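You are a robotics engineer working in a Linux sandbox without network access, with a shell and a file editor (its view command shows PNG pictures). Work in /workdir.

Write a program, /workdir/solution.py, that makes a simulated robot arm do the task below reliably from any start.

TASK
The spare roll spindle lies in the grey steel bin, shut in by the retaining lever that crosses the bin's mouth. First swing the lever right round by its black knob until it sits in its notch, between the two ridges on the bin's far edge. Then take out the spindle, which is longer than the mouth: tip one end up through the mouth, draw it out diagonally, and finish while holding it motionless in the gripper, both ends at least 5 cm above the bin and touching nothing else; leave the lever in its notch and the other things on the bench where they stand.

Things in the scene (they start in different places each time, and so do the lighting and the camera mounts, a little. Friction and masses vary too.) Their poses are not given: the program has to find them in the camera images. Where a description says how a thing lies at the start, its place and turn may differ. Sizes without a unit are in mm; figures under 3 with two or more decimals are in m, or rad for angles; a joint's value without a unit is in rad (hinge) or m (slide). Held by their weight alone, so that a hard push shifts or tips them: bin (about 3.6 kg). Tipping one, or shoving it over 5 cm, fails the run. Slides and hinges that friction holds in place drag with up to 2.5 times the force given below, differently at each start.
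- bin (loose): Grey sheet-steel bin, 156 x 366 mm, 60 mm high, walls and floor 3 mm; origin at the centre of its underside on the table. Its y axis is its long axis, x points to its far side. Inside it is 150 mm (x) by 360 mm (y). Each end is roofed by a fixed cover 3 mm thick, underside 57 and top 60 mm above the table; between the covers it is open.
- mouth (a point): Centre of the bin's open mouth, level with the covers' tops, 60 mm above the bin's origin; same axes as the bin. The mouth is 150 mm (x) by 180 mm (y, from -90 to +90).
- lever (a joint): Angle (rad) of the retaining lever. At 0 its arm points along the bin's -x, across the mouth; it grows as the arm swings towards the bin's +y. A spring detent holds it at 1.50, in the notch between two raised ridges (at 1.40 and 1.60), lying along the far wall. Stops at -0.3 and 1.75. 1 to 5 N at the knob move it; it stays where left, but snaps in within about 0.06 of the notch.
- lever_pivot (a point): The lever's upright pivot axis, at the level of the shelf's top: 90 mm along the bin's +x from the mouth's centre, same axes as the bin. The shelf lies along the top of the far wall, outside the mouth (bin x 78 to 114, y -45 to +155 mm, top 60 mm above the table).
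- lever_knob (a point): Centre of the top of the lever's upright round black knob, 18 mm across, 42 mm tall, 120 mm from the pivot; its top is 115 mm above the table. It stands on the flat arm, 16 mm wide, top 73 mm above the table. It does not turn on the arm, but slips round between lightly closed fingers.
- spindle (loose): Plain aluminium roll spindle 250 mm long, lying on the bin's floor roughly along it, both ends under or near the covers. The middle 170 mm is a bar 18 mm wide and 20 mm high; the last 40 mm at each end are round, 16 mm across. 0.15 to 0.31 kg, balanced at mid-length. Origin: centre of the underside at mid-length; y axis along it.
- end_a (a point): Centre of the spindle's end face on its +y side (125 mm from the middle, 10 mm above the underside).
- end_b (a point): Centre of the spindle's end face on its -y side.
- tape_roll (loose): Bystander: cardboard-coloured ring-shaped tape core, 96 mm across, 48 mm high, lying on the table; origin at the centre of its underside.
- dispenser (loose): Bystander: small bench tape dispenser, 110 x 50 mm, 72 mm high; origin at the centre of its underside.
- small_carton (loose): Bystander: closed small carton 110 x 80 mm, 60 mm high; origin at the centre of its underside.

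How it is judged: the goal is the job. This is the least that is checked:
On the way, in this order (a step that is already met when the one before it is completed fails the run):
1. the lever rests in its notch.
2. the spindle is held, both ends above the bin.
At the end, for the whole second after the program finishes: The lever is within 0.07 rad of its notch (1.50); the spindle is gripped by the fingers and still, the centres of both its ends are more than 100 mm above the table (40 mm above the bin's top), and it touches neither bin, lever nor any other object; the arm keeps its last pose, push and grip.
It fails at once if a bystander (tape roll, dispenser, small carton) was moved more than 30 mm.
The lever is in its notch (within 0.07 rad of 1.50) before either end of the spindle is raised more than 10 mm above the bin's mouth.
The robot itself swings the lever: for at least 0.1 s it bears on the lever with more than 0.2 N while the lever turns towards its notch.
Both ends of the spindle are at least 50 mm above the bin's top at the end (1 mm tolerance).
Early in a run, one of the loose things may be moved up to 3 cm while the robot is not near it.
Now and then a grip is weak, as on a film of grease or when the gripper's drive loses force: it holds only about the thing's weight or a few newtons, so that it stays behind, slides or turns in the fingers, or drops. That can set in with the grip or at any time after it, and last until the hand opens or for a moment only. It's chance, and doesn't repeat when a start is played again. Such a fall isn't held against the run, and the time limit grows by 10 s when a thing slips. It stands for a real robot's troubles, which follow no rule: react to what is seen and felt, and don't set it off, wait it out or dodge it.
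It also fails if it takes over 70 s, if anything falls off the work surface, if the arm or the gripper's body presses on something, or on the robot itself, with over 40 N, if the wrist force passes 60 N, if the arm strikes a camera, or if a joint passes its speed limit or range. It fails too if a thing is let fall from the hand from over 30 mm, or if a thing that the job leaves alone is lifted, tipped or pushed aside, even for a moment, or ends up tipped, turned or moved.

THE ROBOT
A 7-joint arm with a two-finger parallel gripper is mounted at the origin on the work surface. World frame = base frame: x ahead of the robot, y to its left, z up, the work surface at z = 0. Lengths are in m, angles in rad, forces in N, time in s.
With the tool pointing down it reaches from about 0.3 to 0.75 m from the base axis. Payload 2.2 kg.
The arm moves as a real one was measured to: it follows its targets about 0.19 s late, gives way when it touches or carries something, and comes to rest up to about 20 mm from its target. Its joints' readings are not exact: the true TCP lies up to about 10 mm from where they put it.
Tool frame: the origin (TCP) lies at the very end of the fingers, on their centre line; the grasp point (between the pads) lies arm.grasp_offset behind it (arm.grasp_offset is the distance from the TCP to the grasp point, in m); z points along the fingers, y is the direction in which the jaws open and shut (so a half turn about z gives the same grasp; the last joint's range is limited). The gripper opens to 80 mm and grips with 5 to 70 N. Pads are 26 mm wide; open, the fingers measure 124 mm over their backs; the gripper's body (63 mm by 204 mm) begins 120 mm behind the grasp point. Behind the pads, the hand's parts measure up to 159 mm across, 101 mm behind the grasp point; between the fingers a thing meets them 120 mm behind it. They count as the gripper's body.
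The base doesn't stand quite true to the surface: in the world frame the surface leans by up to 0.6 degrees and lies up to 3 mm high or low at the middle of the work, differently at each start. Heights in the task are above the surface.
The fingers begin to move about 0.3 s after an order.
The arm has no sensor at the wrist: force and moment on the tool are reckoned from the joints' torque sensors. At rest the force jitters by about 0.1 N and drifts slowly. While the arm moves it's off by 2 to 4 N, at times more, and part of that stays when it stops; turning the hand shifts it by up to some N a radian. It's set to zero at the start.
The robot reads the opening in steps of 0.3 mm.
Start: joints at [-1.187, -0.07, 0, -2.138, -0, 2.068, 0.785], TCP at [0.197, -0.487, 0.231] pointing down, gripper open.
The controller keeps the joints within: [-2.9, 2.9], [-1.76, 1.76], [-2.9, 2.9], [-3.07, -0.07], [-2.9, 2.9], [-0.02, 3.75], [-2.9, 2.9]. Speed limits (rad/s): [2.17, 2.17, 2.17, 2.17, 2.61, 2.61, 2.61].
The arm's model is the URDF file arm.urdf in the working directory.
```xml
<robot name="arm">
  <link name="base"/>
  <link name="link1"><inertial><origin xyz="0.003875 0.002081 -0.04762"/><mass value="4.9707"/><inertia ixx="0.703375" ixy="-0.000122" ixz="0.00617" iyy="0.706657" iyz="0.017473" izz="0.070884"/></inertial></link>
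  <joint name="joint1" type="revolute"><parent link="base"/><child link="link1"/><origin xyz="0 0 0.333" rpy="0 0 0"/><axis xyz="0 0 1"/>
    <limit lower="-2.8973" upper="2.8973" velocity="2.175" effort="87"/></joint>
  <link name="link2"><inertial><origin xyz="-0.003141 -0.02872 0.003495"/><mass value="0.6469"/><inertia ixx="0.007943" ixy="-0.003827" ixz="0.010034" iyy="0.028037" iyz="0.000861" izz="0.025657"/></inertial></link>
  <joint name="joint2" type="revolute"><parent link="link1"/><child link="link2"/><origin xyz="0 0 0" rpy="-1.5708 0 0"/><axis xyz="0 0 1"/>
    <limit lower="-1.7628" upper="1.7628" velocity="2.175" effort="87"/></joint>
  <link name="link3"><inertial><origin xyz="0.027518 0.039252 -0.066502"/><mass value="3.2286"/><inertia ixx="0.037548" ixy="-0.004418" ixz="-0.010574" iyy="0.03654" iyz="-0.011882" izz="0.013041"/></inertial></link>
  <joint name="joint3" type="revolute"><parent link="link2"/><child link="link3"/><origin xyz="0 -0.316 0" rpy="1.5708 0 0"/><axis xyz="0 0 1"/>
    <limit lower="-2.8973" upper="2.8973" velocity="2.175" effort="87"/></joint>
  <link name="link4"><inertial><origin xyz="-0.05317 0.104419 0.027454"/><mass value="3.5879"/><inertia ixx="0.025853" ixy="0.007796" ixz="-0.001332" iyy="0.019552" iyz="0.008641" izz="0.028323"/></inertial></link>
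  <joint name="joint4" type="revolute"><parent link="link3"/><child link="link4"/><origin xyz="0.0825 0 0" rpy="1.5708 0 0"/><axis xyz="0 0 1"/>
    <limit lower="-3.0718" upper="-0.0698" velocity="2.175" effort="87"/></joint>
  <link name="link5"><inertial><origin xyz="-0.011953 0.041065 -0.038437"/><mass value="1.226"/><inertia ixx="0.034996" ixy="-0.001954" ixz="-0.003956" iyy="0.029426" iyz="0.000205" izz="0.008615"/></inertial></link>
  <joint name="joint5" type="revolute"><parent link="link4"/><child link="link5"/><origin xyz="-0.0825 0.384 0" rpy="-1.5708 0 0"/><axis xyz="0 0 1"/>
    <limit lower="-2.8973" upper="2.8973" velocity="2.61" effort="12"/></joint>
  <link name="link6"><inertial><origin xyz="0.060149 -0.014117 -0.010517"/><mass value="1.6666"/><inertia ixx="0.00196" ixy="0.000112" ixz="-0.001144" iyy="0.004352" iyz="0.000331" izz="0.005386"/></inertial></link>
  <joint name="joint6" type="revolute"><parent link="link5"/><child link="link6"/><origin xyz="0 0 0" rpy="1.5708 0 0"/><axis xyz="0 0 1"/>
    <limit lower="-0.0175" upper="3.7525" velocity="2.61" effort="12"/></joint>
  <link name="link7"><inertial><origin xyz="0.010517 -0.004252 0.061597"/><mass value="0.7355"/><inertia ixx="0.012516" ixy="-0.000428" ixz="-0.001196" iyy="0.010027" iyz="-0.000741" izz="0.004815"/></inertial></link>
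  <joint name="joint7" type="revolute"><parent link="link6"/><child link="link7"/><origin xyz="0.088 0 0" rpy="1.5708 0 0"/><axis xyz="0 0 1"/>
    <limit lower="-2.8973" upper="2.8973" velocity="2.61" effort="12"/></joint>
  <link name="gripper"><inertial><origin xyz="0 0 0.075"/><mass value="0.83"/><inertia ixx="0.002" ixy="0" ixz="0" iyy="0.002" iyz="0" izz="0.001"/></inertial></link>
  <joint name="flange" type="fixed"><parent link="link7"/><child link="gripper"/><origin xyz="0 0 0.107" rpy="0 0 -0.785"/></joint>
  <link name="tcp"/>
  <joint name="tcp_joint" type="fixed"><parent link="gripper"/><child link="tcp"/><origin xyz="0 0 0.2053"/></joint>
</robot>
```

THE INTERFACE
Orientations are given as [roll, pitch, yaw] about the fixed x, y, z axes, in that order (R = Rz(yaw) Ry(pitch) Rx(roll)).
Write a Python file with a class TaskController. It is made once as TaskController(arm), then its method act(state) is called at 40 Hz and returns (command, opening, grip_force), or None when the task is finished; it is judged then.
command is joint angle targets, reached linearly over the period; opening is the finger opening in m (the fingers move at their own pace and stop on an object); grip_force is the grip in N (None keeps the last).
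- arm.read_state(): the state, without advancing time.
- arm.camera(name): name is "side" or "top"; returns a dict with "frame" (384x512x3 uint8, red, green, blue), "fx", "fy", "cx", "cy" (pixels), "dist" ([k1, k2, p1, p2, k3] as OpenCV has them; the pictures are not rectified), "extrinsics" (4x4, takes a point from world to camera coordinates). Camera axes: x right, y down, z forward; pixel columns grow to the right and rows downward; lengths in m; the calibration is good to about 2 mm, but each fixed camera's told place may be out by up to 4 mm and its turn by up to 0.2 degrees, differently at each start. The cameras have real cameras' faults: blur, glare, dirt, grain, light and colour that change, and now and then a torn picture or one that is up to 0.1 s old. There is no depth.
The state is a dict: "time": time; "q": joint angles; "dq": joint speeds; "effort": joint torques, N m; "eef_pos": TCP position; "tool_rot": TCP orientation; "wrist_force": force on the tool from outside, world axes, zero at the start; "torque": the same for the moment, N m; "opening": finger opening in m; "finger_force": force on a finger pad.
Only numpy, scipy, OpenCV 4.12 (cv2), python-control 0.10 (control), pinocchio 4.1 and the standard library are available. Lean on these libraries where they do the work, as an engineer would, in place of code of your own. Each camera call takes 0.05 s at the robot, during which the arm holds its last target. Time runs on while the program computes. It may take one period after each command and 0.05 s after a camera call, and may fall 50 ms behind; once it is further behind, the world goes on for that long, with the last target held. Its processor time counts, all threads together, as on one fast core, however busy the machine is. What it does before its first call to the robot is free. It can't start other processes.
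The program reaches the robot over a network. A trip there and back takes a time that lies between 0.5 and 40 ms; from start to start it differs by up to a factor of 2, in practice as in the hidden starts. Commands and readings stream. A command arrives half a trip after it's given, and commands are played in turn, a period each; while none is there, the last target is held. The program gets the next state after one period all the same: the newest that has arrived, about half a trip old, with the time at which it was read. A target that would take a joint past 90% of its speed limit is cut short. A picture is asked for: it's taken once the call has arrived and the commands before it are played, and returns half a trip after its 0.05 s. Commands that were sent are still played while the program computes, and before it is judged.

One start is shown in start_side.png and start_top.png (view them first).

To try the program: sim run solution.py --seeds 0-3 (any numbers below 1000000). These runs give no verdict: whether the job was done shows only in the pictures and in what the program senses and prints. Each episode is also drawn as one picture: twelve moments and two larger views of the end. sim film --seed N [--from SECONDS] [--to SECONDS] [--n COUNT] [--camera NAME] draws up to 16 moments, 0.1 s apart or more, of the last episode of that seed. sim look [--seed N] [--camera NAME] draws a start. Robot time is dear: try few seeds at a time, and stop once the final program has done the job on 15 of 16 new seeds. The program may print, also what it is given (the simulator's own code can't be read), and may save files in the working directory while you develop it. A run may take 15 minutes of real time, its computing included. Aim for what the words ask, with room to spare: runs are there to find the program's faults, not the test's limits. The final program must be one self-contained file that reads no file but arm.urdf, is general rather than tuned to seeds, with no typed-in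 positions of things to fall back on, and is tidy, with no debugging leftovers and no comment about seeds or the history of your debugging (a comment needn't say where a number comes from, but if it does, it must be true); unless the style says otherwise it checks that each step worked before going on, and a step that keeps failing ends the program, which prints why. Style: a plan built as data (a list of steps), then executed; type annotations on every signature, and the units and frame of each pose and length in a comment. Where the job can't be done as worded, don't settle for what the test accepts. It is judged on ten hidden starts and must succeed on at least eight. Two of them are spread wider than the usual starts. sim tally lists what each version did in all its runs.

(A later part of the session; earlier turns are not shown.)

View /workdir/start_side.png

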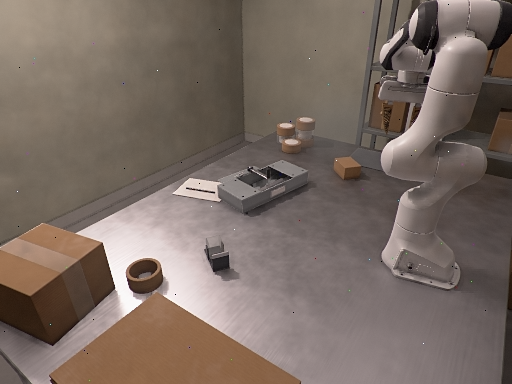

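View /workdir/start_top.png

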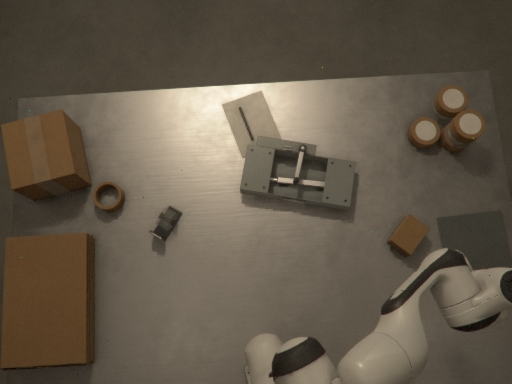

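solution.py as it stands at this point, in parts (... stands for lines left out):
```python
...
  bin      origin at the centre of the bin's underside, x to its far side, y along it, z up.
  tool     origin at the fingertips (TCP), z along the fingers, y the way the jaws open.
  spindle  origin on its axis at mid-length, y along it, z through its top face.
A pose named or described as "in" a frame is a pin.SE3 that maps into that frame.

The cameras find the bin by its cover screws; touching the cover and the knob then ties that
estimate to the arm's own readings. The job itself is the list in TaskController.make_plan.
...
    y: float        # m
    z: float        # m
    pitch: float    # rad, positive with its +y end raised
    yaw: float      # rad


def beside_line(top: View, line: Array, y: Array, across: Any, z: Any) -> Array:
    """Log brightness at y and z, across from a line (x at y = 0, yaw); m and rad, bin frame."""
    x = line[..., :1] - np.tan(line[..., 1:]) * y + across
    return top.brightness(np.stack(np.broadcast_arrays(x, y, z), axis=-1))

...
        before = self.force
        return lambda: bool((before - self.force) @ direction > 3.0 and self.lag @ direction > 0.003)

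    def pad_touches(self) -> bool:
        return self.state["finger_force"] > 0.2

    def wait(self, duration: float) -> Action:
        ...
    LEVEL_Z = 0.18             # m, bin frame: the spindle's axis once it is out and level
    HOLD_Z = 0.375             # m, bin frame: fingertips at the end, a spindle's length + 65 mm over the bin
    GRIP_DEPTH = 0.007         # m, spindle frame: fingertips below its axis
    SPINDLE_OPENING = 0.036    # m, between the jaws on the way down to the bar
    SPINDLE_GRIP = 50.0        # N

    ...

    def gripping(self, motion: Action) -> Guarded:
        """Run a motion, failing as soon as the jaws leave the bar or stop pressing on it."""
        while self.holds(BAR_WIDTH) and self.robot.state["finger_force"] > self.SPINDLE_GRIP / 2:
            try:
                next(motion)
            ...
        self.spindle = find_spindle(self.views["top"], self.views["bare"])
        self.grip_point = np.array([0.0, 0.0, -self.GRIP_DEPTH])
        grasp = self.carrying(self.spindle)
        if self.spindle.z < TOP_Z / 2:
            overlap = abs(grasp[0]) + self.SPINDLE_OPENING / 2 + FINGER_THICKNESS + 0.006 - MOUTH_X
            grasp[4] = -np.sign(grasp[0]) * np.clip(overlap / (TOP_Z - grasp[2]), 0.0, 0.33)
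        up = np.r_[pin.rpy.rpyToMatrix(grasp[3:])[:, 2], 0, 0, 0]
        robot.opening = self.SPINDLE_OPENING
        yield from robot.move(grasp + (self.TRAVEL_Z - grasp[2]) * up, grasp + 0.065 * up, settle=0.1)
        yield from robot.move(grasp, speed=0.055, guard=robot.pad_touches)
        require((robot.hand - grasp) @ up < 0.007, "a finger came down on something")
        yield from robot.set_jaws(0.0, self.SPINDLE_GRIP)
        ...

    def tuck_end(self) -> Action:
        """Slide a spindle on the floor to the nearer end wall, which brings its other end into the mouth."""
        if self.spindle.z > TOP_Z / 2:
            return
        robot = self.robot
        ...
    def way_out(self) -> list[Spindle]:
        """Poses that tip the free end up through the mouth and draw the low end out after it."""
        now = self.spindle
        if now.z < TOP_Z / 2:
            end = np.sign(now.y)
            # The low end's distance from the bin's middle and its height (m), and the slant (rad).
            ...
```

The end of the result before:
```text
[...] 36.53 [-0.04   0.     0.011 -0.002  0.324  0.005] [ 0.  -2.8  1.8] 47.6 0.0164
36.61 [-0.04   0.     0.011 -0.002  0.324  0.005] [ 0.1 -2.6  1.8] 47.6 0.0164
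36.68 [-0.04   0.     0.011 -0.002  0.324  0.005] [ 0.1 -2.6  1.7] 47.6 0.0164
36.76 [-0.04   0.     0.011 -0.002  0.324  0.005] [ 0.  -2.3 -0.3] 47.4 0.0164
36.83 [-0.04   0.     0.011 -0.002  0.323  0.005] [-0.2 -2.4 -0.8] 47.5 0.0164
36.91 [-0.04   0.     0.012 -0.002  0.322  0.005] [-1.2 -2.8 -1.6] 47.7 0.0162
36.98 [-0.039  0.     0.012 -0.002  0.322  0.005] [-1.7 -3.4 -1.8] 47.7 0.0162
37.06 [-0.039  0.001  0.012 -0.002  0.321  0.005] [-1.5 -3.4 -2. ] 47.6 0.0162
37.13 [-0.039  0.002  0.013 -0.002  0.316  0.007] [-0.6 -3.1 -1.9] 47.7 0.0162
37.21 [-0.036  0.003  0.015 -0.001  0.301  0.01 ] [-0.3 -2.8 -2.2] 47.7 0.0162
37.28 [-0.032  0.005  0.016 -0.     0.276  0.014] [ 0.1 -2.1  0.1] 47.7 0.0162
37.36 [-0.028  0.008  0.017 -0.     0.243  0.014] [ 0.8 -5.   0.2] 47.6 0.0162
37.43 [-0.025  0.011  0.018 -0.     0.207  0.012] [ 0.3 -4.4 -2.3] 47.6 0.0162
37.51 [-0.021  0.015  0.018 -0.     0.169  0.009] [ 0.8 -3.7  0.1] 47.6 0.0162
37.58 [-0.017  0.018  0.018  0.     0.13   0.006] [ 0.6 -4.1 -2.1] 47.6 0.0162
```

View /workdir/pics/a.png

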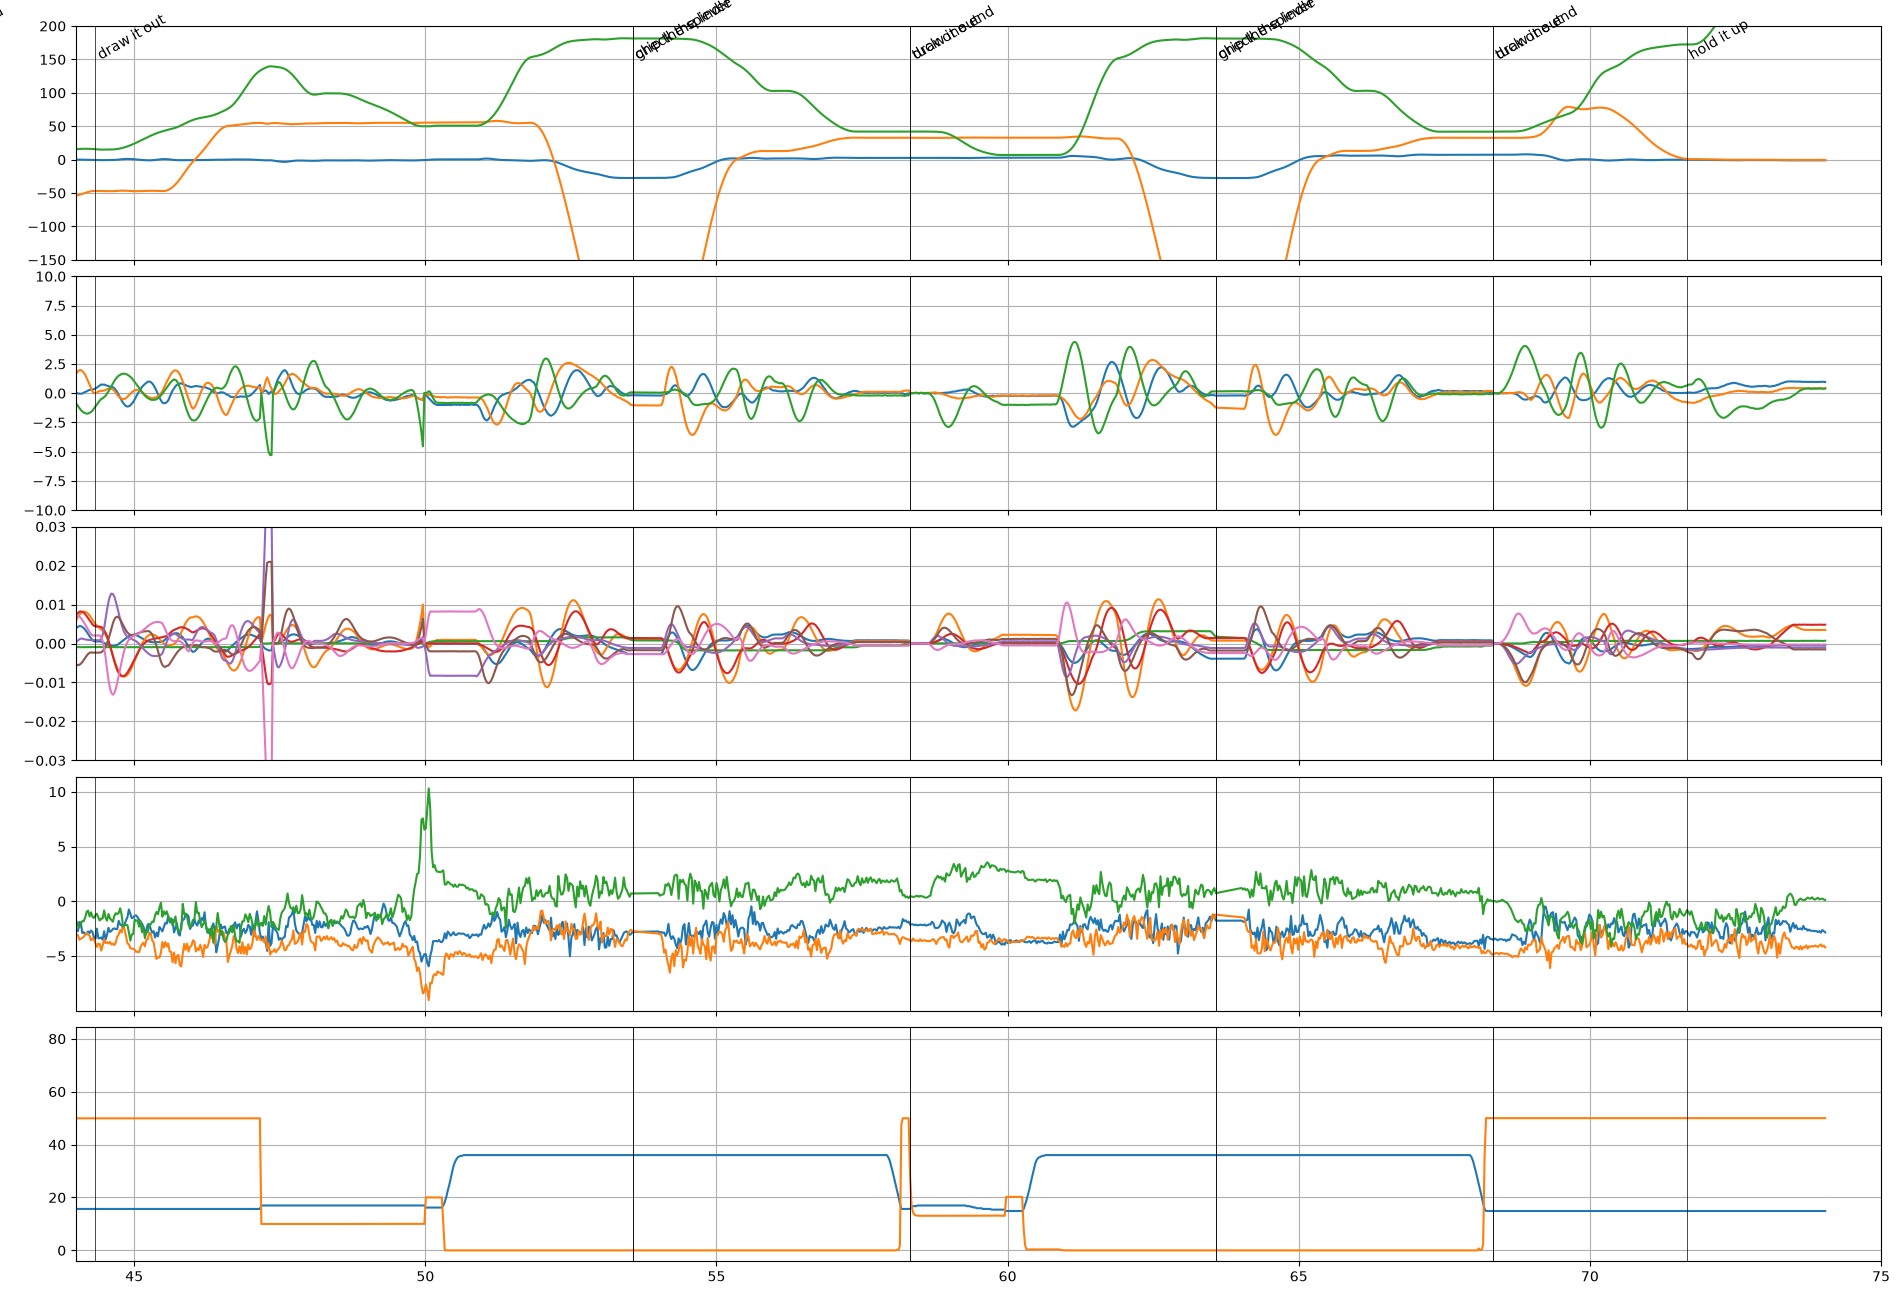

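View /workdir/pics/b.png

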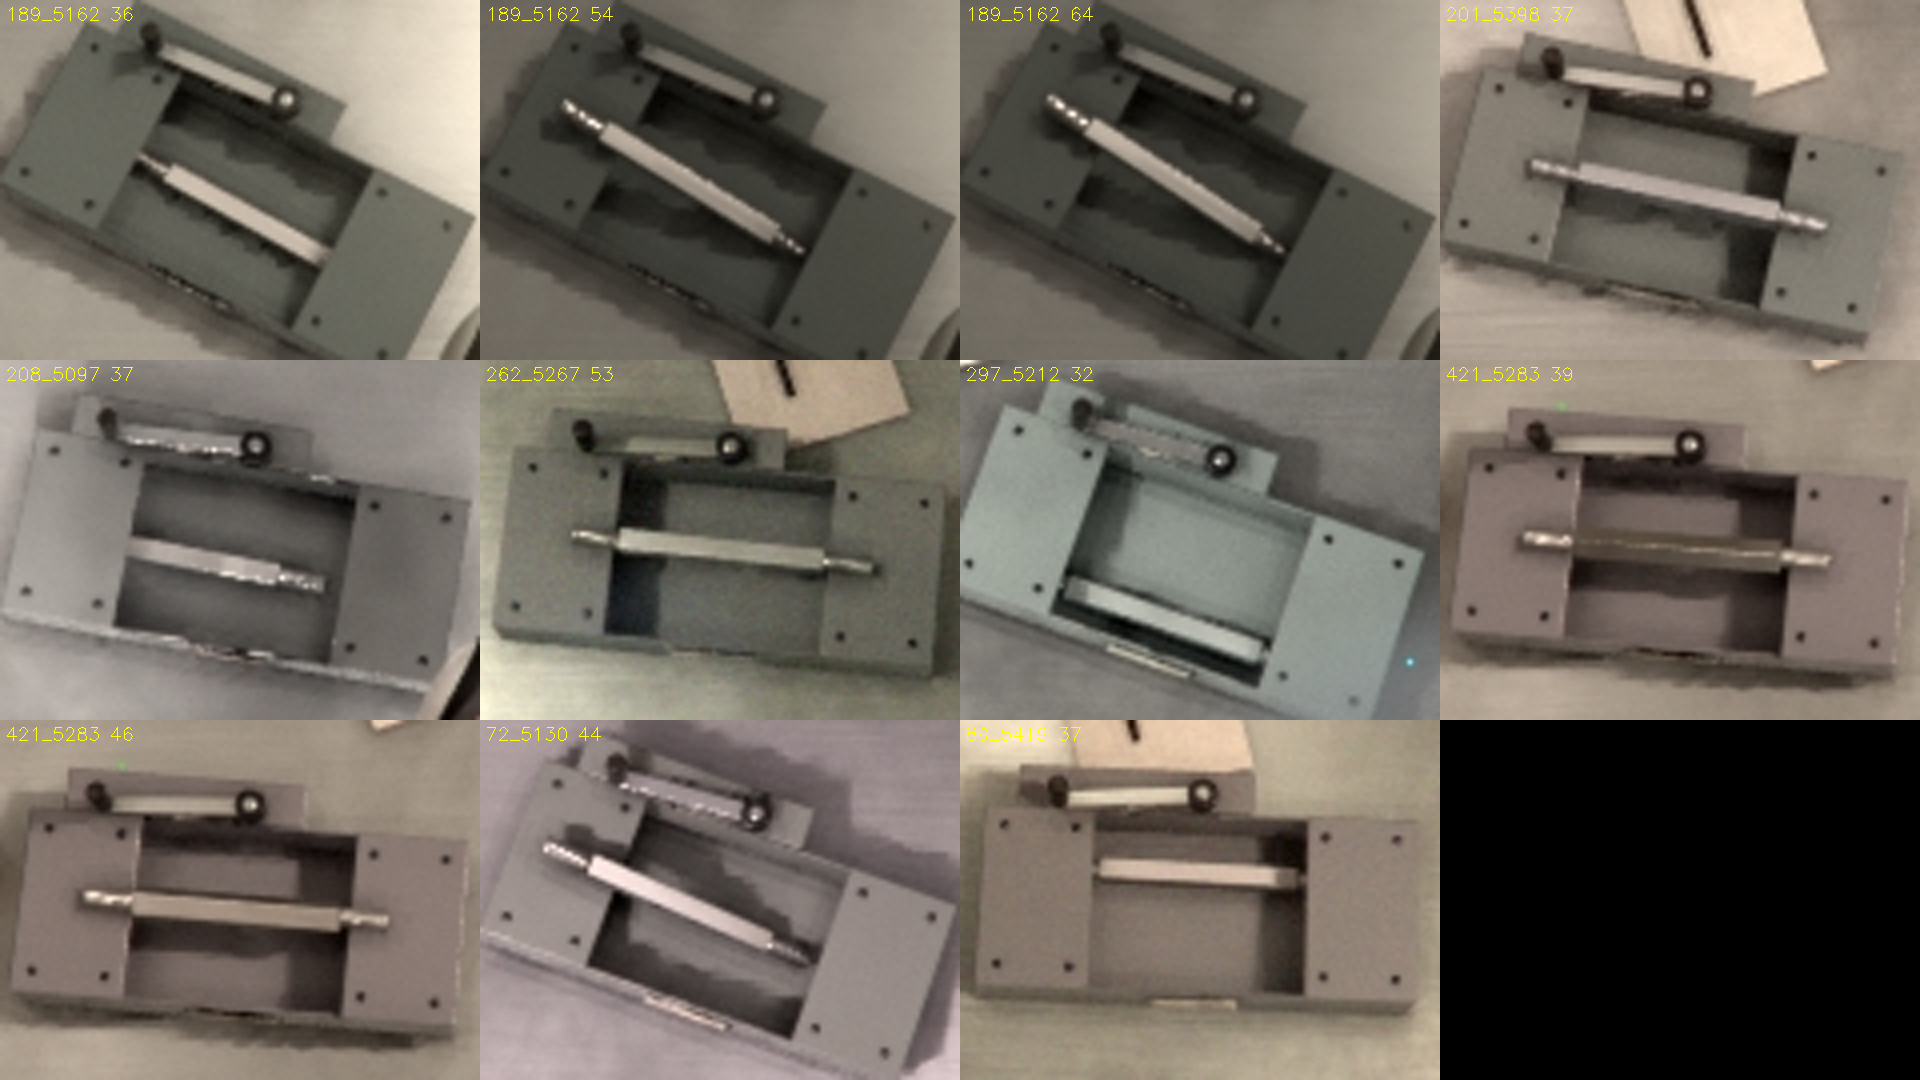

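```bash
cd /workdir; python - <<'E'
s=open('solution.py').read()
def R(a,b):
    global s
    assert s.count(a)==1,a
    s=s.replace(a,b)
R('''        if self.spindle.z < TOP_Z / 2:
            overlap = abs(grasp[0]) + self.SPINDLE_OPENING / 2 + FINGER_THICKNESS + 0.006 - MOUTH_X
            grasp[4] = -np.sign(grasp[0]) * np.clip(overlap / (TOP_Z - grasp[2]), 0.0, 0.33)
''','''        room = MOUTH_X - abs(grasp[0]) - FINGER_THICKNESS - 0.006    # m, for half the opening
        robot.opening = float(np.clip(2 * room, self.NARROW_OPENING, 0.05))
        if self.spindle.on_floor:
            lean = np.clip((robot.opening / 2 - room) / (TOP_Z - grasp[2]), 0.0, 0.33)    # rad
            grasp[4] = -np.sign(grasp[0]) * lean
''')
R("        robot.opening = self.SPINDLE_OPENING\n","")
R("SPINDLE_OPENING = 0.036    # m, between the jaws on the way down to the bar","NARROW_OPENING = 0.036     # m, between the jaws: the least that passes the bar safely")
R("self.SPINDLE_OPENING","self.NARROW_OPENING")
R("speed=0.055, guard=robot.pad_touches","speed=0.055, guard=lambda: robot.pad_touches(1.5)")
R('''    def pad_touches(self) -> bool:
        return self.state["finger_force"] > 0.2''','''    def pad_touches(self, force: float = 0.2) -> bool:
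        """Whether a finger's pad bears on something with more than force (N)."""
        return self.state["finger_force"] > force''')
R('self.robot.state["finger_force"] > self.SPINDLE_GRIP / 2','self.robot.pad_touches(self.SPINDLE_GRIP / 2)')
R("if self.spindle.z > TOP_Z / 2:","if not self.spindle.on_floor:")
R("if now.z < TOP_Z / 2:","if now.on_floor:")
R('''    yaw: float      # rad
''','''    yaw: float      # rad

    @property
    def on_floor(self) -> bool:
        return self.z < TOP_Z / 2
''')
R('''A pose named or described as "in" a frame is a pin.SE3 that maps into that frame.
''','''Hand poses (see Robot) and spindle poses (see Spindle) are always given in the bin frame.
''')
open('solution.py','w').write(s)
E
sed -e "s/\[ad\]_/f_/" -e '/t0=M/d' -e '/draw lag/d' t2.py > t6.py; python t6.py; cat solution.py; awk 'length>110' solution.py
```

```text
data/f_189_5162.pkl 0.7 [-0.003 -0.017  0.013  0.    -0.03 ] [0.96, -0.7, -0.8] [-0.003 -0.018  0.013  0.    -0.025] [0.91, -0.7, -0.8] [ 0.003  0.031  0.048  0.305 -0.035] [0.93, -0.9, 28.9] [ 0.007  0.031  0.048  0.305 -0.075] [0.96, -0.8, 28.1]
data/f_201_5398.pkl 0.74 [-0.015  0.016  0.013  0.    -0.085] [0.98, -0.8, -0.8] [ 0.    -0.005  0.068  0.     0.01 ] [0.9, 18.7, 13.1]
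data/f_208_5097.pkl 0.72 [0.014 0.005 0.013 0.    0.005] [0.97, -0.8, -0.8] [-0.001  0.052  0.013  0.    -0.04 ] [0.86, -0.7, -0.9]
data/f_262_5267.pkl 0.73 [-0.027  0.004  0.013  0.     0.045] [0.86, -0.7, -0.7] [-0.028  0.004  0.013  0.     0.05 ] [0.88, -0.8, -0.8] [ 0.     0.     0.068  0.    -0.01 ] [0.89, 15.4, 15.7]
data/f_297_5212.pkl 0.73 [-0.017 -0.006  0.013  0.     0.025] [0.92, -0.8, -0.8] [-0.043  0.001  0.013  0.     0.005] [0.98, -0.8, -0.8]
data/f_421_5283.pkl 0.74 [ 0.004 -0.02   0.013  0.    -0.055] [0.87, -0.8, -0.8] [-0.003  0.001  0.068  0.     0.005] [0.59, 15.4, 16.8] [-0.002  0.002  0.068  0.     0.005] [0.98, 14.8, 17.0]
data/f_72_5130.pkl 0.74 [-0.005 -0.018  0.013  0.     0.1  ] [0.81, -0.8, -0.8] [-0.006 -0.017  0.013  0.     0.105] [0.98, -0.8, -0.8] [ 0.001  0.037  0.05   0.315 -0.025] [0.7, -0.8, 31.2]
data/f_89_5419.pkl 0.74 [-0.    -0.025  0.013  0.     0.11 ] [0.79, -0.7, -0.8] [ 0.035 -0.003  0.013  0.    -0.015] [0.97, -0.8, -0.8]
"""Swing the bin's retaining lever into its notch, then lift the spindle out and hold it.

Units are m, rad, N and s throughout. Frames:
  world    the robot's base frame, z up.
  bin      origin at the centre of the bin's underside, x to its far side, y along it, z up.
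  tool     origin at the fingertips (TCP), z along the fingers, y the way the jaws open.
  spindle  origin on its axis at mid-length, y along it, z through its top face.
Hand poses (see Robot) and spindle poses (see Spindle) are always given in the bin frame.

The cameras find the bin by its cover screws; touching the cover and the knob then ties that
estimate to the arm's own readings. The job itself is the list in TaskController.make_plan.
"""
from collections import deque
from dataclasses import dataclass, replace
from typing import Any, Callable, Generator, Iterator, Optional, Sequence

import cv2
import numpy as np
import pinocchio as pin
from scipy.interpolate import PchipInterpolator
from scipy.ndimage import gaussian_filter, map_coordinates
from scipy.optimize import minimize
from scipy.spatial.transform import Rotation

Array = np.ndarray
Action = Iterator[None]                    # yields once per control period
Guarded = Generator[None, None, bool]      # an Action that returns whether its guard stopped it

# Bin and lever: lengths in m, bin frame; angles in rad.
FLOOR_Z, TOP_Z = 0.003, 0.060
MOUTH_X, MOUTH_Y, END_WALL_Y = 0.075, 0.090, 0.180          # half sizes
SCREWS = np.array([(x, y, 0.061) for x in (-0.060, 0.060)   # measured in top-camera pictures
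                   for y in (-0.165, -0.105, 0.105, 0.165)])
PIVOT_X, LEVER_LENGTH, LEVER_TOP_Z = 0.090, 0.120, 0.073
KNOB_WIDTH, KNOB_TOP_Z = 0.018, 0.115
NOTCH = 1.50

# Spindle: lengths in m, spindle frame.
HALF_LENGTH, HALF_BAR, BAR_WIDTH, HALF_HEIGHT, END_RADIUS = 0.125, 0.085, 0.018, 0.010, 0.008

# Fingers: lengths in m, tool frame. The thickness is at the bin's rim, with the tips on its floor.
PAD_WIDTH, FINGER_THICKNESS = 0.026, 0.028

PERIOD = 0.025    # s


class StepFailed(Exception):
    """A step's check found that it did not work."""


def require(condition: bool, complaint: str) -> None:
    if not condition:
        raise StepFailed(complaint)


def grid(*axes: Sequence[float]) -> Array:
    """Every combination of the axes' values, the combination along the last dimension."""
    return np.stack(np.meshgrid(*axes, indexing="ij"), axis=-1)


def planar_pose(place: Sequence[float]) -> pin.SE3:
    """Pose in the world of a thing that stands on the table at (x m, y m, yaw rad)."""
    return pin.SE3(pin.rpy.rpyToMatrix(0.0, 0.0, place[2]), np.array([place[0], place[1], 0.0]))


def transform(pose: pin.SE3, points: Array) -> Array:
    """Points (..., 3) in m, mapped by the pose."""
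    return points @ pose.rotation.T + pose.translation


def lever_point(angle: Any, along: Any, across: Any, z: Any) -> Array:
    """Point (m, bin frame) given along and across the lever's arm (m) at a lever angle (rad)."""
    cos, sin = np.cos(angle), np.sin(angle)
    return np.stack(np.broadcast_arrays(PIVOT_X - along * cos + across * sin,
                                        along * sin + across * cos, z), axis=-1)


# ------------------------------------------------------------------------------------- vision

class View:
    """One camera's picture of the still scene, in log brightness, and the bin's place in it."""

    def __init__(self, shots: list[dict[str, Any]]) -> None:
        self.camera = shots[0]
        logs = [np.log(shot["frame"].mean(axis=2, dtype=np.float32) + 8) for shot in shots]
        self.image = np.median([log - log.mean() for log in logs], axis=0)
        self.bin_place = np.zeros(3)    # x m, y m, yaw rad in the world, as this camera has it
        xx, yy, xy = (gaussian_filter(self.image, 1.0, order=o) for o in ((0, 2), (2, 0), (1, 1)))
        curvature = (xx + yy) / 2 - np.hypot((xx - yy) / 2, xy)
        self.dots = np.maximum(curvature, 0) / (np.abs(curvature) + 0.015)    # 0..1, dark dots

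    def sample(self, image: Array, points: Array, order: int = 1) -> Array:
        """The image's values at points (..., 3) in m, world frame."""
        camera = self.camera
        seen = transform(pin.SE3(np.asarray(camera["extrinsics"])), points)
        x, y = seen[..., 0] / seen[..., 2], seen[..., 1] / seen[..., 2]
        k1, k2, p1, p2, k3 = camera["dist"]
        r2 = x * x + y * y
        radial = 1 + r2 * (k1 + r2 * (k2 + r2 * k3))
        column = camera["fx"] * (x * radial + 2 * p1 * x * y + p2 * (r2 + 2 * x * x)) + camera["cx"]
        row = camera["fy"] * (y * radial + 2 * p2 * x * y + p1 * (r2 + 2 * y * y)) + camera["cy"]
        return map_coordinates(image, [row, column], order=order, mode="nearest", prefilter=False)

    def brightness(self, points: Array) -> Array:
        """Log brightness at points (..., 3) in m, bin frame."""
        return self.sample(self.image, transform(planar_pose(self.bin_place), points))

    def screw_match(self, place: Array) -> float:
        """How well, 0 to 1, the picture shows the screws of a bin at a world (x m, y m, yaw rad)."""
        return float(self.sample(self.dots, transform(planar_pose(place), SCREWS), order=3).mean())

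    def find_bin(self, around: Sequence[float], reach: float, turn: float) -> float:
        """Fit the screw pattern within reach (m) and turn (rad) of a world (x, y, yaw).

        Sets bin_place and returns its screw_match.
        """
        cell, margin = 0.0025, 72    # m per cell of the overhead map; cells that the screws span
        size = 2 * round(reach / cell) + 1
        steps = (np.arange(size + 2 * margin) - size // 2 - margin) * cell
        plane = grid(around[0] + steps, around[1] + steps, [SCREWS[0, 2]])[:, :, 0]
        dots = cv2.dilate(self.sample(self.dots, plane), np.ones((3, 3), np.uint8))
        dots = cv2.GaussianBlur(dots, (3, 3), 0)
        matches = []
        for yaw in around[2] + np.arange(-turn, turn, 0.02):
            corners = np.rint(transform(planar_pose((0, 0, yaw)), SCREWS) / cell).astype(int) + margin
            score = sum(dots[i:i + size, j:j + size] for i, j, _ in corners)
            i, j = np.unravel_index(score.argmax(), score.shape)
            matches.append((score[i, j], *plane[i + margin, j + margin, :2], yaw))
        start = np.array(max(matches)[1:])
        simplex = start + np.vstack([np.zeros(3), np.diag([0.002, 0.002, 0.01])])
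        fit = minimize(lambda place: -self.screw_match(place), start, method="Nelder-Mead",
                       options={"initial_simplex": simplex})
        self.bin_place = fit.x
        return -fit.fun


def find_lever(top: View, side: View) -> float:
    """The lever's angle (rad): roughly from its bright arm and its dark knob in both views,
    then finely from the knob as seen from above."""
    angles = np.arange(-0.3, 1.75, 0.005)
    angle = angles[:, None]
    ring = np.linspace(0, 2 * np.pi, 12, endpoint=False)
    inner, outer = (top.brightness(lever_point(angle, LEVER_LENGTH + radius * np.cos(ring),
                                               radius * np.sin(ring), 0.097))
                    for radius in (0.005, 0.015))
    knob = gaussian_filter(np.tanh((outer - inner) / 0.2).mean(axis=1), 2)

    score = knob.copy()
    along = np.linspace(0.025, 0.095, 15)
    for flank in (-1, 1):
        on, off = (top.brightness(lever_point(angle, along, flank * across, LEVER_TOP_Z))
                   for across in (0.005, 0.012))
        score += 0.3 * np.tanh((on - off) / 0.2).mean(axis=1)

    axis = lever_point(angle, LEVER_LENGTH, 0.0, np.linspace(0.080, 0.110, 6))
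    rightwards = planar_pose(side.bin_place).rotation.T @ side.camera["extrinsics"][0][:3]
    for flank in (-1, 1):
        on, off = (side.brightness(axis + flank * across * rightwards) for across in (0.004, 0.014))
        score += 0.4 * np.tanh((off - on) / 0.3).mean(axis=1)
    near = np.abs(angles - angles[score.argmax()]) < 0.03
    return float(angles[near][knob[near].argmax()])


@dataclass(frozen=True)
class Spindle:
    """A pose of the spindle in the bin frame."""
    x: float        # m, of its centre
    y: float        # m
    z: float        # m
    pitch: float    # rad, positive with its +y end raised
    yaw: float      # rad

    @property
    def on_floor(self) -> bool:
        return self.z < TOP_Z / 2


def beside_line(top: View, line: Array, y: Array, across: Any, z: Any) -> Array:
    """Log brightness at y and z, across from a line (x at y = 0, yaw); m and rad, bin frame."""
    x = line[..., :1] - np.tan(line[..., 1:]) * y + across
    return top.brightness(np.stack(np.broadcast_arrays(x, y, z), axis=-1))


def find_bar_line(top: View, z: float, slope: float = 0.0) -> Array:
    """The line (x m at y = 0, yaw rad; bin frame) of the bright bar that crosses the mouth,
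    taking its top face to lie at the height z + slope * y (m)."""
    y = np.linspace(-0.075, 0.075, 21)

    def best(lines: Array) -> tuple[Array, float]:
        lines = lines.reshape(-1, 2)
        left, right = (beside_line(top, lines, y, flank * 0.005, z + slope * y)
                       - beside_line(top, lines, y, flank * 0.014, z + slope * y) for flank in (-1, 1))
        score = np.tanh((np.minimum(left, right) + 0.1 * (left + right)) / 0.3).mean(axis=1)
        return lines[score.argmax()], float(score.max())

    line, _ = best(grid(np.arange(-0.07, 0.07, 0.002), np.arange(-0.5, 0.5, 0.025)))
    line, contrast = best(line + grid(np.linspace(-0.002, 0.002, 9), np.linspace(-0.025, 0.025, 11)))
    require(contrast > 0.12, "the spindle is not to be seen in or on the bin")
    return line


def find_overhang(top: View, bare: View, line: Array, end: int) -> float:
    """How far (m) the spindle lies over the cover at the bin's +y or -y end (1 or -1), going by
    the gleam along its line that a view of the bare covers does not have."""
    reach = np.arange(0.004, 0.088, 0.002)

    def gleam(view: View) -> Array:
        strip = beside_line(view, line, end * (MOUTH_Y + reach), np.linspace(-0.014, 0.014, 15)[:, None],
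                            TOP_Z + HALF_HEIGHT)
        strip = gaussian_filter(strip, (0.7, 1.0))
        return strip[4:11].max(axis=0) - np.maximum(strip[:4].mean(axis=0), strip[-4:].mean(axis=0))

    evidence = np.cumsum(np.tanh((gleam(top) - np.maximum(gleam(bare), 0) - 0.06) / 0.06))
    return float(reach[evidence.argmax()]) if evidence.max() > 1.0 else 0.0


def find_middle(top: View, line: Array) -> float:
    """The bin y (m) of the centre of a spindle on the floor, from where its bar narrows."""
    z = FLOOR_Z + 2 * HALF_HEIGHT
    middles = np.arange(HALF_LENGTH - END_WALL_Y, END_WALL_Y - HALF_LENGTH + 0.0005, 0.001)

    def flanks(y: Array, across: float) -> Array:
        return beside_line(top, line, y, across, z) + beside_line(top, line, y, -across, z)

    def bar_contrast(y: Array) -> Array:
        return flanks(y, 0.007) - flanks(y, 0.014)

    score = np.zeros_like(middles)
    for end in (-1, 1):
        shoulder = middles + end * HALF_BAR
        inside, outside = shoulder - end * 0.004, shoulder + end * 0.004
        step = flanks(inside, 0.007) - flanks(outside, 0.007) + bar_contrast(inside) - bar_contrast(outside)
        score += np.where(np.abs(shoulder) < MOUTH_Y - 0.006, step, 0.2)
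    return float(middles[score.argmax()])


def find_spindle(top: View, bare: View) -> Spindle:
    """The spindle on the bin's floor or, after a fall, leaning on one cover or lying on both."""
    line = find_bar_line(top, TOP_Z + HALF_HEIGHT)
    over_b, over_a = (find_overhang(top, bare, line, end) for end in (-1, 1))
    if over_a and over_b:
        y, z, pitch = (over_a - over_b) / 2, TOP_Z + END_RADIUS, 0.0
    elif over_a or over_b:
        overhang, high_end = over_a + over_b, np.sign(over_a - over_b)
        slant = np.arcsin((TOP_Z - FLOOR_Z) / (2 * HALF_LENGTH - overhang))
        y = high_end * (MOUTH_Y + overhang - HALF_LENGTH * np.cos(slant))
        z, pitch = FLOOR_Z + END_RADIUS + HALF_LENGTH * np.sin(slant), high_end * slant
    else:
        z, pitch = FLOOR_Z + HALF_HEIGHT, 0.0
        y = find_middle(top, find_bar_line(top, z + HALF_HEIGHT))
    x, yaw = find_bar_line(top, z + HALF_HEIGHT - np.tan(pitch) * y, np.tan(pitch))
    return Spindle(x - np.tan(yaw) * y, y, z, pitch, yaw)


# ------------------------------------------------------------------------------------- motion

class Robot:
    """Kinematics, and a servo loop round the soft arm that takes out its lag, sag and stiction.

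    A hand pose is (x, y, z, pitch, roll, yaw) in the bin frame: the TCP in m; then, in rad, how
    the downward-pointing hand is tipped about its jaw axis, leans along that axis, and is turned
    about the vertical. At yaw 0 the jaws open along the bin's x.
    """

    # A spring-damper model of the arm that reproduces a logged motion.
    JOINT_STIFFNESS = np.diag([40.0, 30, 50, 25, 35, 25, 10])       # N m/rad
    JOINT_DAMPING = np.diag([4.8, 7.2, 6.0, 6.0, 3.6, 2.4, 1.2])    # N m s/rad
    FLANGE_STIFFNESS = np.diag([420.0] * 3 + [18.0] * 3)            # N/m, N m/rad
    FLANGE_DAMPING = np.diag([44.0] * 3 + [2.4] * 3)                # N s/m, N m s/rad
    FRICTION = np.array([0.73, 1.04, 0.68, 0.93, 0.73, 0.88, 0.5])  # N m
    DELAY = 4                                                       # periods
    TURN_RATE = 1.6                                                 # rad/s, the hand's fastest yaw
    POINTING_DOWN = np.array([[0.0, 1, 0], [1, 0, 0], [0, 0, -1]])  # tool axes in the bin frame

    def __init__(self) -> None:
        self.model = pin.buildModelFromUrdf("arm.urdf")
< truncated lines 285-493 >
...the lever"),
            Step("draw it out", self.draw_out, self.leave_spindle, "check the lever"),
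            Step("hold it up", self.hold_up, self.leave_spindle, "check the lever"),
        ]

    def execute(self, plan: list[Step]) -> Action:
        names = [step.name for step in plan]
        failures = dict.fromkeys(names, 0)
        index = 0
        while index < len(plan):
            step = plan[index]
            try:
                yield from step.action()
                index += 1
            except StepFailed as failure:
                print(f"{self.robot.state['time']:.1f} s: '{step.name}' failed: {failure}")
                failures[step.name] += 1
                if failures[step.name] == self.TRIES:
                    print(f"Giving up: '{step.name}' failed {self.TRIES} times.")
                    return
                yield from step.back_off()
                index = names.index(step.resume_at)
        print("Done: the lever is in its notch and the spindle is held above the bin.")

    # Looking

    def look(self, camera: str, shots: int) -> View:
        return View([self.arm.camera(camera) for _ in range(shots)])

    def look_at_bin(self, around: Sequence[float], reach: float, turn: float) -> None:
        """Find the bin within reach (m) and turn (rad) of a world (x, y, yaw), then its lever."""
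        top, side = self.look("top", 5), self.look("side", 3)
        require(top.find_bin(around, reach, turn) > 0.42, "the bin's screws are not to be seen")
        side.find_bin(top.bin_place, 0.035, 0.02)
        self.views.update(top=top, side=side)
        self.lever = find_lever(top, side)

    def survey(self) -> Action:
        """Search all of the bench that the arm reaches ahead of it."""
        self.look_at_bin((0.5, 0.0, 0.0), 0.38, np.pi / 2)
        self.views["bare"] = self.views["top"]
        self.robot.bin = planar_pose(self.views["top"].bin_place)
        yield

    def pause(self) -> Action:
        yield from self.robot.wait(0.2)

    def raised(self) -> Array:
        """The present hand pose, brought up to the travel height if it is below."""
        hand = self.robot.aim
        hand[2] = max(hand[2], self.TRAVEL_Z)
        return hand

    def stand_aside(self) -> Action:
        """Swing the arm to the right of the bin, out of both cameras' lines of sight."""
        robot = self.robot
        bearing = np.arctan2(robot.bin.translation[1], robot.bin.translation[0]) - 0.75
        aside = transform(robot.bin.inverse(), np.array([0.4 * np.cos(bearing), 0.4 * np.sin(bearing), 0.18]))
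        if np.linalg.norm(robot.aim[:3] - aside) > 0.02:
            yield from robot.move(self.raised(), [*aside, 0, 0, -0.6], speed=0.22, settle=0.15)

    # The lever

    def touch_cover(self) -> Action:
        """Find the bin's height in the arm's readings by touching a cover with shut fingers."""
        robot = self.robot
        robot.opening = 0.0
        spot = (0.0, -(MOUTH_Y + END_WALL_Y) / 2)    # m, bin frame
        yield from robot.move([*spot, self.TRAVEL_Z, 0, 0, -0.6], [*spot, TOP_Z + 0.022, 0, 0, -0.5])
        touched = yield from robot.probe(np.array([0, 0, -1.0]), 0.045, robot.pad_touches)
        require(touched, "felt no cover where it was seen")
        robot.bin.translation[2] += robot.hand[2] - TOP_Z

    def at_knob(self, angle: float, z: float, turn: float) -> Array:
        """Hand pose on the knob's axis at a lever angle (rad) and height z (m, bin frame), the
        jaws turned by turn (rad) from opening along the lever's arm."""
        return np.r_[lever_point(angle, LEVER_LENGTH, 0.0, z), 0, 0, turn - angle]

    def hover_over_knob(self) -> Action:
        """Go above the knob and make sure that the bin is still where it was seen."""
        self.robot.opening = 0.065
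        yield from self.robot.move(self.raised(), self.at_knob(self.lever, KNOB_TOP_Z + 0.02, 0.0))
        before, side = self.views["side"].bin_place, self.look("side", 3)
        require(side.find_bin(before, 0.045, 0.2) < side.screw_match(before) + 0.1, "the bin has moved")

    def feel_knob(self, then_open_to: float) -> Action:
        """Shut the jaws lightly until a pad meets the knob, and correct the bin's pose along the
        jaws' axis by where it did. At the touch, the opening then_open_to (m) is ordered."""
        robot = self.robot
        yield from robot.wait(0.15)
        robot.grip_force = 5.0
        forces = deque([robot.force] * 8, maxlen=8)
        hand, opening = robot.hand, robot.state["opening"]
        for _ in range(round(2.0 / PERIOD)):
            robot.opening = max(robot.opening - 0.035 * PERIOD, 0.0)
            yield
            if robot.pad_touches():
                break
            forces.append(robot.force)
            hand, opening = robot.hand, robot.state["opening"]
        gap = ((opening + robot.state["opening"]) / 2 - KNOB_WIDTH) / 2    # m, at the other pad
        require(robot.pad_touches() and gap > -0.003, "the jaws missed the knob")
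        robot.opening = then_open_to
        push = np.zeros(3)
        for _ in range(3):
            push += robot.force - np.median(forces, axis=0)
            yield
        jaw_axis = np.array([np.cos(hand[5]), np.sin(hand[5]), 0.0])
        felt = hand[:3] + np.sign(push @ jaw_axis) * max(gap, 0.0) * jaw_axis    # m, bin frame
        seen = lever_point(self.lever, LEVER_LENGTH, 0.0, hand[2])
        robot.bin.translation += robot.bin.rotation @ jaw_axis * ((felt - seen) @ jaw_axis)

    def swing_turn(self) -> float:
        """Of the two turns (rad) that put the jaws across the lever, the easier for the wrist."""
        middle = self.at_knob((self.lever + NOTCH) / 2, self.KNOB_GRIP_Z, 0.0)
        return float(np.copysign(np.pi / 2, self.robot.easy_yaw(middle[:3]) - middle[5]))

    def grip_knob(self) -> Action:
        """Feel the knob along the lever, then across it, and keep hold of it that way."""
        robot = self.robot
        blocked = yield from robot.move(self.at_knob(self.lever, self.KNOB_GRIP_Z, 0.0),
                                        speed=0.07, guard=robot.pad_touches)
        require(not blocked, "a finger came down on something")
        yield from self.feel_knob(then_open_to=0.06)
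        yield from robot.move(self.at_knob(self.lever, self.KNOB_GRIP_Z, 0.0), settle=0.0)
        yield from robot.move(self.at_knob(self.lever, self.KNOB_GRIP_Z, self.swing_turn()))
        yield from self.feel_knob(then_open_to=0.0)
        yield from robot.set_jaws(0.0, 20.0)
        require(self.holds(KNOB_WIDTH), "the knob is not between the pads")

    def holds(self, width: float) -> bool:
        """Whether the shut jaws stand on something about this wide (m)."""
        return -0.007 < self.robot.state["opening"] - width < 0.006

    def swing_lever(self) -> Action:
        """Carry the knob round its arc, giving way along the lever's arm, and let go."""
        robot = self.robot
        robot.stop()
        start = float(np.arctan2(robot.aim[1], PIVOT_X - robot.aim[0]))
        turn = self.swing_turn()
        offset = robot.aim - self.at_knob(start, self.KNOB_GRIP_Z, turn)

        def arc(share: float) -> Array:
            return self.at_knob(start + share * (NOTCH - start), self.KNOB_GRIP_Z, turn) + (1 - share) * offset

        def radial(share: float) -> Array:
            angle = start + share * (NOTCH - start)
            return np.array([-np.cos(angle), np.sin(angle), 0.0])

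        jammed = yield from robot.follow(arc, 0.8 + 1.4 * abs(NOTCH - start), settle=0.5,
                                         guard=robot.obstructed(20.0, 0.010), soft=radial)
        require(not jammed, "the lever jammed")
        require(self.holds(KNOB_WIDTH), "the knob slipped out of the fingers")
        yield from robot.set_jaws(0.05, 20.0)

    def leave_knob(self) -> Action:
        yield from self.robot.set_jaws(0.06, 20.0)
        yield from self.stand_aside()

    def check_lever(self) -> Action:
        """Stand aside and look again, following any shift of the bin."""
        yield from self.stand_aside()
        before = self.views["top"].bin_place
        self.look_at_bin(before, 0.06, 0.3)
        after = planar_pose(self.views["top"].bin_place)
        after.translation += self.robot.bin.translation - planar_pose(before).translation
        self.robot.bin = after
        require(abs(self.lever - NOTCH) < 0.045, f"the lever stands at {self.lever:.2f} rad")

    # The spindle

    def carrying(self, spindle: Spindle) -> Array:
        """The hand pose that puts the held spindle at a pose."""
        angles = np.array([spindle.pitch, 0.0, spindle.yaw])
        centre = np.array([spindle.x, spindle.y, spindle.z])
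        return np.r_[centre + pin.rpy.rpyToMatrix(angles) @ self.grip_point, angles]

    def gripping(self, motion: Action) -> Guarded:
        """Run a motion, failing as soon as the jaws leave the bar or stop pressing on it."""
        while self.holds(BAR_WIDTH) and self.robot.pad_touches(self.SPINDLE_GRIP / 2):
            try:
                next(motion)
            except StopIteration as end:
                return end.value
            yield
        self.robot.stop()
        raise StepFailed("the grip gave way")

    def grip_spindle(self) -> Action:
        """Grip the bar at mid-length, leaning the hand away from a wall that is in a finger's way."""
        robot = self.robot
        self.spindle = find_spindle(self.views["top"], self.views["bare"])
        self.grip_point = np.array([0.0, 0.0, -self.GRIP_DEPTH])
        grasp = self.carrying(self.spindle)
        room = MOUTH_X - abs(grasp[0]) - FINGER_THICKNESS - 0.006    # m, for half the opening
        robot.opening = float(np.clip(2 * room, self.NARROW_OPENING, 0.05))
        if self.spindle.on_floor:
            lean = np.clip((robot.opening / 2 - room) / (TOP_Z - grasp[2]), 0.0, 0.33)    # rad
            grasp[4] = -np.sign(grasp[0]) * lean
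        up = np.r_[pin.rpy.rpyToMatrix(grasp[3:])[:, 2], 0, 0, 0]
        yield from robot.move(grasp + (self.TRAVEL_Z - grasp[2]) * up, grasp + 0.065 * up, settle=0.1)
        yield from robot.move(grasp, speed=0.055, guard=lambda: robot.pad_touches(1.5))
        require((robot.hand - grasp) @ up < 0.007, "a finger came down on something")
        yield from robot.set_jaws(0.0, self.SPINDLE_GRIP)
        robot.stop()
        require(self.holds(BAR_WIDTH), "the bar is not between the pads")
        self.grip_point[2] += (robot.hand - grasp) @ up

    def tuck_end(self) -> Action:
        """Slide a spindle on the floor to the nearer end wall, which brings its other end into the mouth."""
        if not self.spindle.on_floor:
            return
        robot = self.robot
        end = np.copysign(1.0, self.spindle.y)
        z = FLOOR_Z + HALF_HEIGHT + 0.008    # m, bin frame: carried just clear of the floor
        lifted, centred = robot.aim + [0, 0, 0.005, 0, 0, 0], self.carrying(Spindle(0.0, end * 0.03, z, 0.0, 0.0))
        caught = yield from self.gripping(
            robot.move(lifted, centred, speed=0.045, guard=robot.obstructed(8.0, 0.006)))
        require(not caught, "the spindle caught on the bin")
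        to_wall = np.array([0.0, end, 0.0])
        room = MOUTH_Y - PAD_WIDTH / 2 - 0.004 - abs(robot.aim[1])    # m, until a finger nears the cover
        at_wall = yield from self.gripping(robot.probe(to_wall, room, robot.resisted(to_wall)))
        require(at_wall, "felt no end wall: the spindle slid in the fingers or was gripped off centre")
        self.grip_point[1] = robot.hand[1] - end * (END_WALL_Y - HALF_LENGTH)
        self.spindle = Spindle(0.0, end * (END_WALL_Y - HALF_LENGTH - 0.009), z, 0.0, 0.0)
        yield from robot.move(self.carrying(self.spindle), speed=0.05, settle=0.1)

    def way_out(self) -> list[Spindle]:
        """Poses that tip the free end up through the mouth and draw the low end out after it."""
        now = self.spindle
        if now.on_floor:
            end = np.sign(now.y)
            # The low end's distance from the bin's middle and its height (m), and the slant (rad).
            low_end = [(0.169, 0.018, 0.245), (0.125, 0.020, 0.35), (0.070, 0.035, 0.38), (0.065, 0.100, 0.30)]
            return [Spindle(0.0, end * (y - HALF_LENGTH * np.cos(slant)), z + HALF_LENGTH * np.sin(slant),
                            -end * slant, 0.0) for y, z, slant in low_end]
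        if now.pitch:
            y = np.sign(now.pitch) * 0.075    # m, bin frame: leaves the low end well inside the mouth
            drawn = Spindle(0.0, y, now.z + 0.012 + (y - now.y) * np.tan(now.pitch), now.pitch, 0.0)
            return [replace(now, z=now.z + 0.008), drawn, replace(drawn, z=drawn.z + 0.06)]
        return [replace(now, z=now.z + 0.07)]

    def draw_out(self) -> Action:
        """Bring the spindle out diagonally and level it above the bin."""
        robot = self.robot
        way = self.way_out() + [Spindle(0.0, 0.0, self.LEVEL_Z, 0.0, 0.0)]
        caught = yield from self.gripping(
            robot.move(*map(self.carrying, way), speed=0.065, settle=0.0, guard=robot.obstructed(7.0, 0.005)))
        require(not caught, "the spindle caught on the bin")

    def hold_up(self) -> Action:
        """Raise the spindle so far that its ends clear the bin however it may have turned or slid
        in the fingers, and come to rest."""
        robot = self.robot
        yield from self.gripping(robot.move([0, 0, self.HOLD_Z, 0, 0, 0], speed=0.12))
        yield from self.gripping(robot.wait(0.3))
        require(robot.hand[2] > self.HOLD_Z - 0.01, "the hand did not reach its height")

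    def set_down(self) -> Action:
        """Lower the hand until the spindle rests on the bin or is no longer between the jaws."""
        robot = self.robot
        yield from robot.wait(0.2)
        robot.stop()
        obstructed = robot.obstructed(6.0, 0.004)
        hand = robot.aim
        if hand[2] < TOP_Z - 0.018 and not self.spindle.pitch:
            hand[3] = 0.0    # the raised end is not over a cover yet, so it can lie flat again
        for z, speed in ((TOP_Z + 0.04, 0.12), (FLOOR_Z + 0.003, 0.03)):    # m, bin frame; m/s
            if hand[2] > z:
                hand[2] = z
                if (yield from robot.move(hand, speed=speed, settle=0.1,
                                          guard=lambda: obstructed() or not self.holds(BAR_WIDTH))):
                    return

    def leave_spindle(self) -> Action:
        if self.holds(BAR_WIDTH):
            yield from self.set_down()
        yield from self.robot.set_jaws(self.NARROW_OPENING, 20.0)
        yield from self.stand_aside()
            return self.at_knob(start + share * (NOTCH - start), self.KNOB_GRIP_Z, turn) + (1 - share) * offset
        lifted, centred = robot.aim + [0, 0, 0.005, 0, 0, 0], self.carrying(Spindle(0.0, end * 0.03, z, 0.0, 0.0))
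            low_end = [(0.169, 0.018, 0.245), (0.125, 0.020, 0.35), (0.070, 0.035, 0.38), (0.065, 0.100, 0.30)]
```

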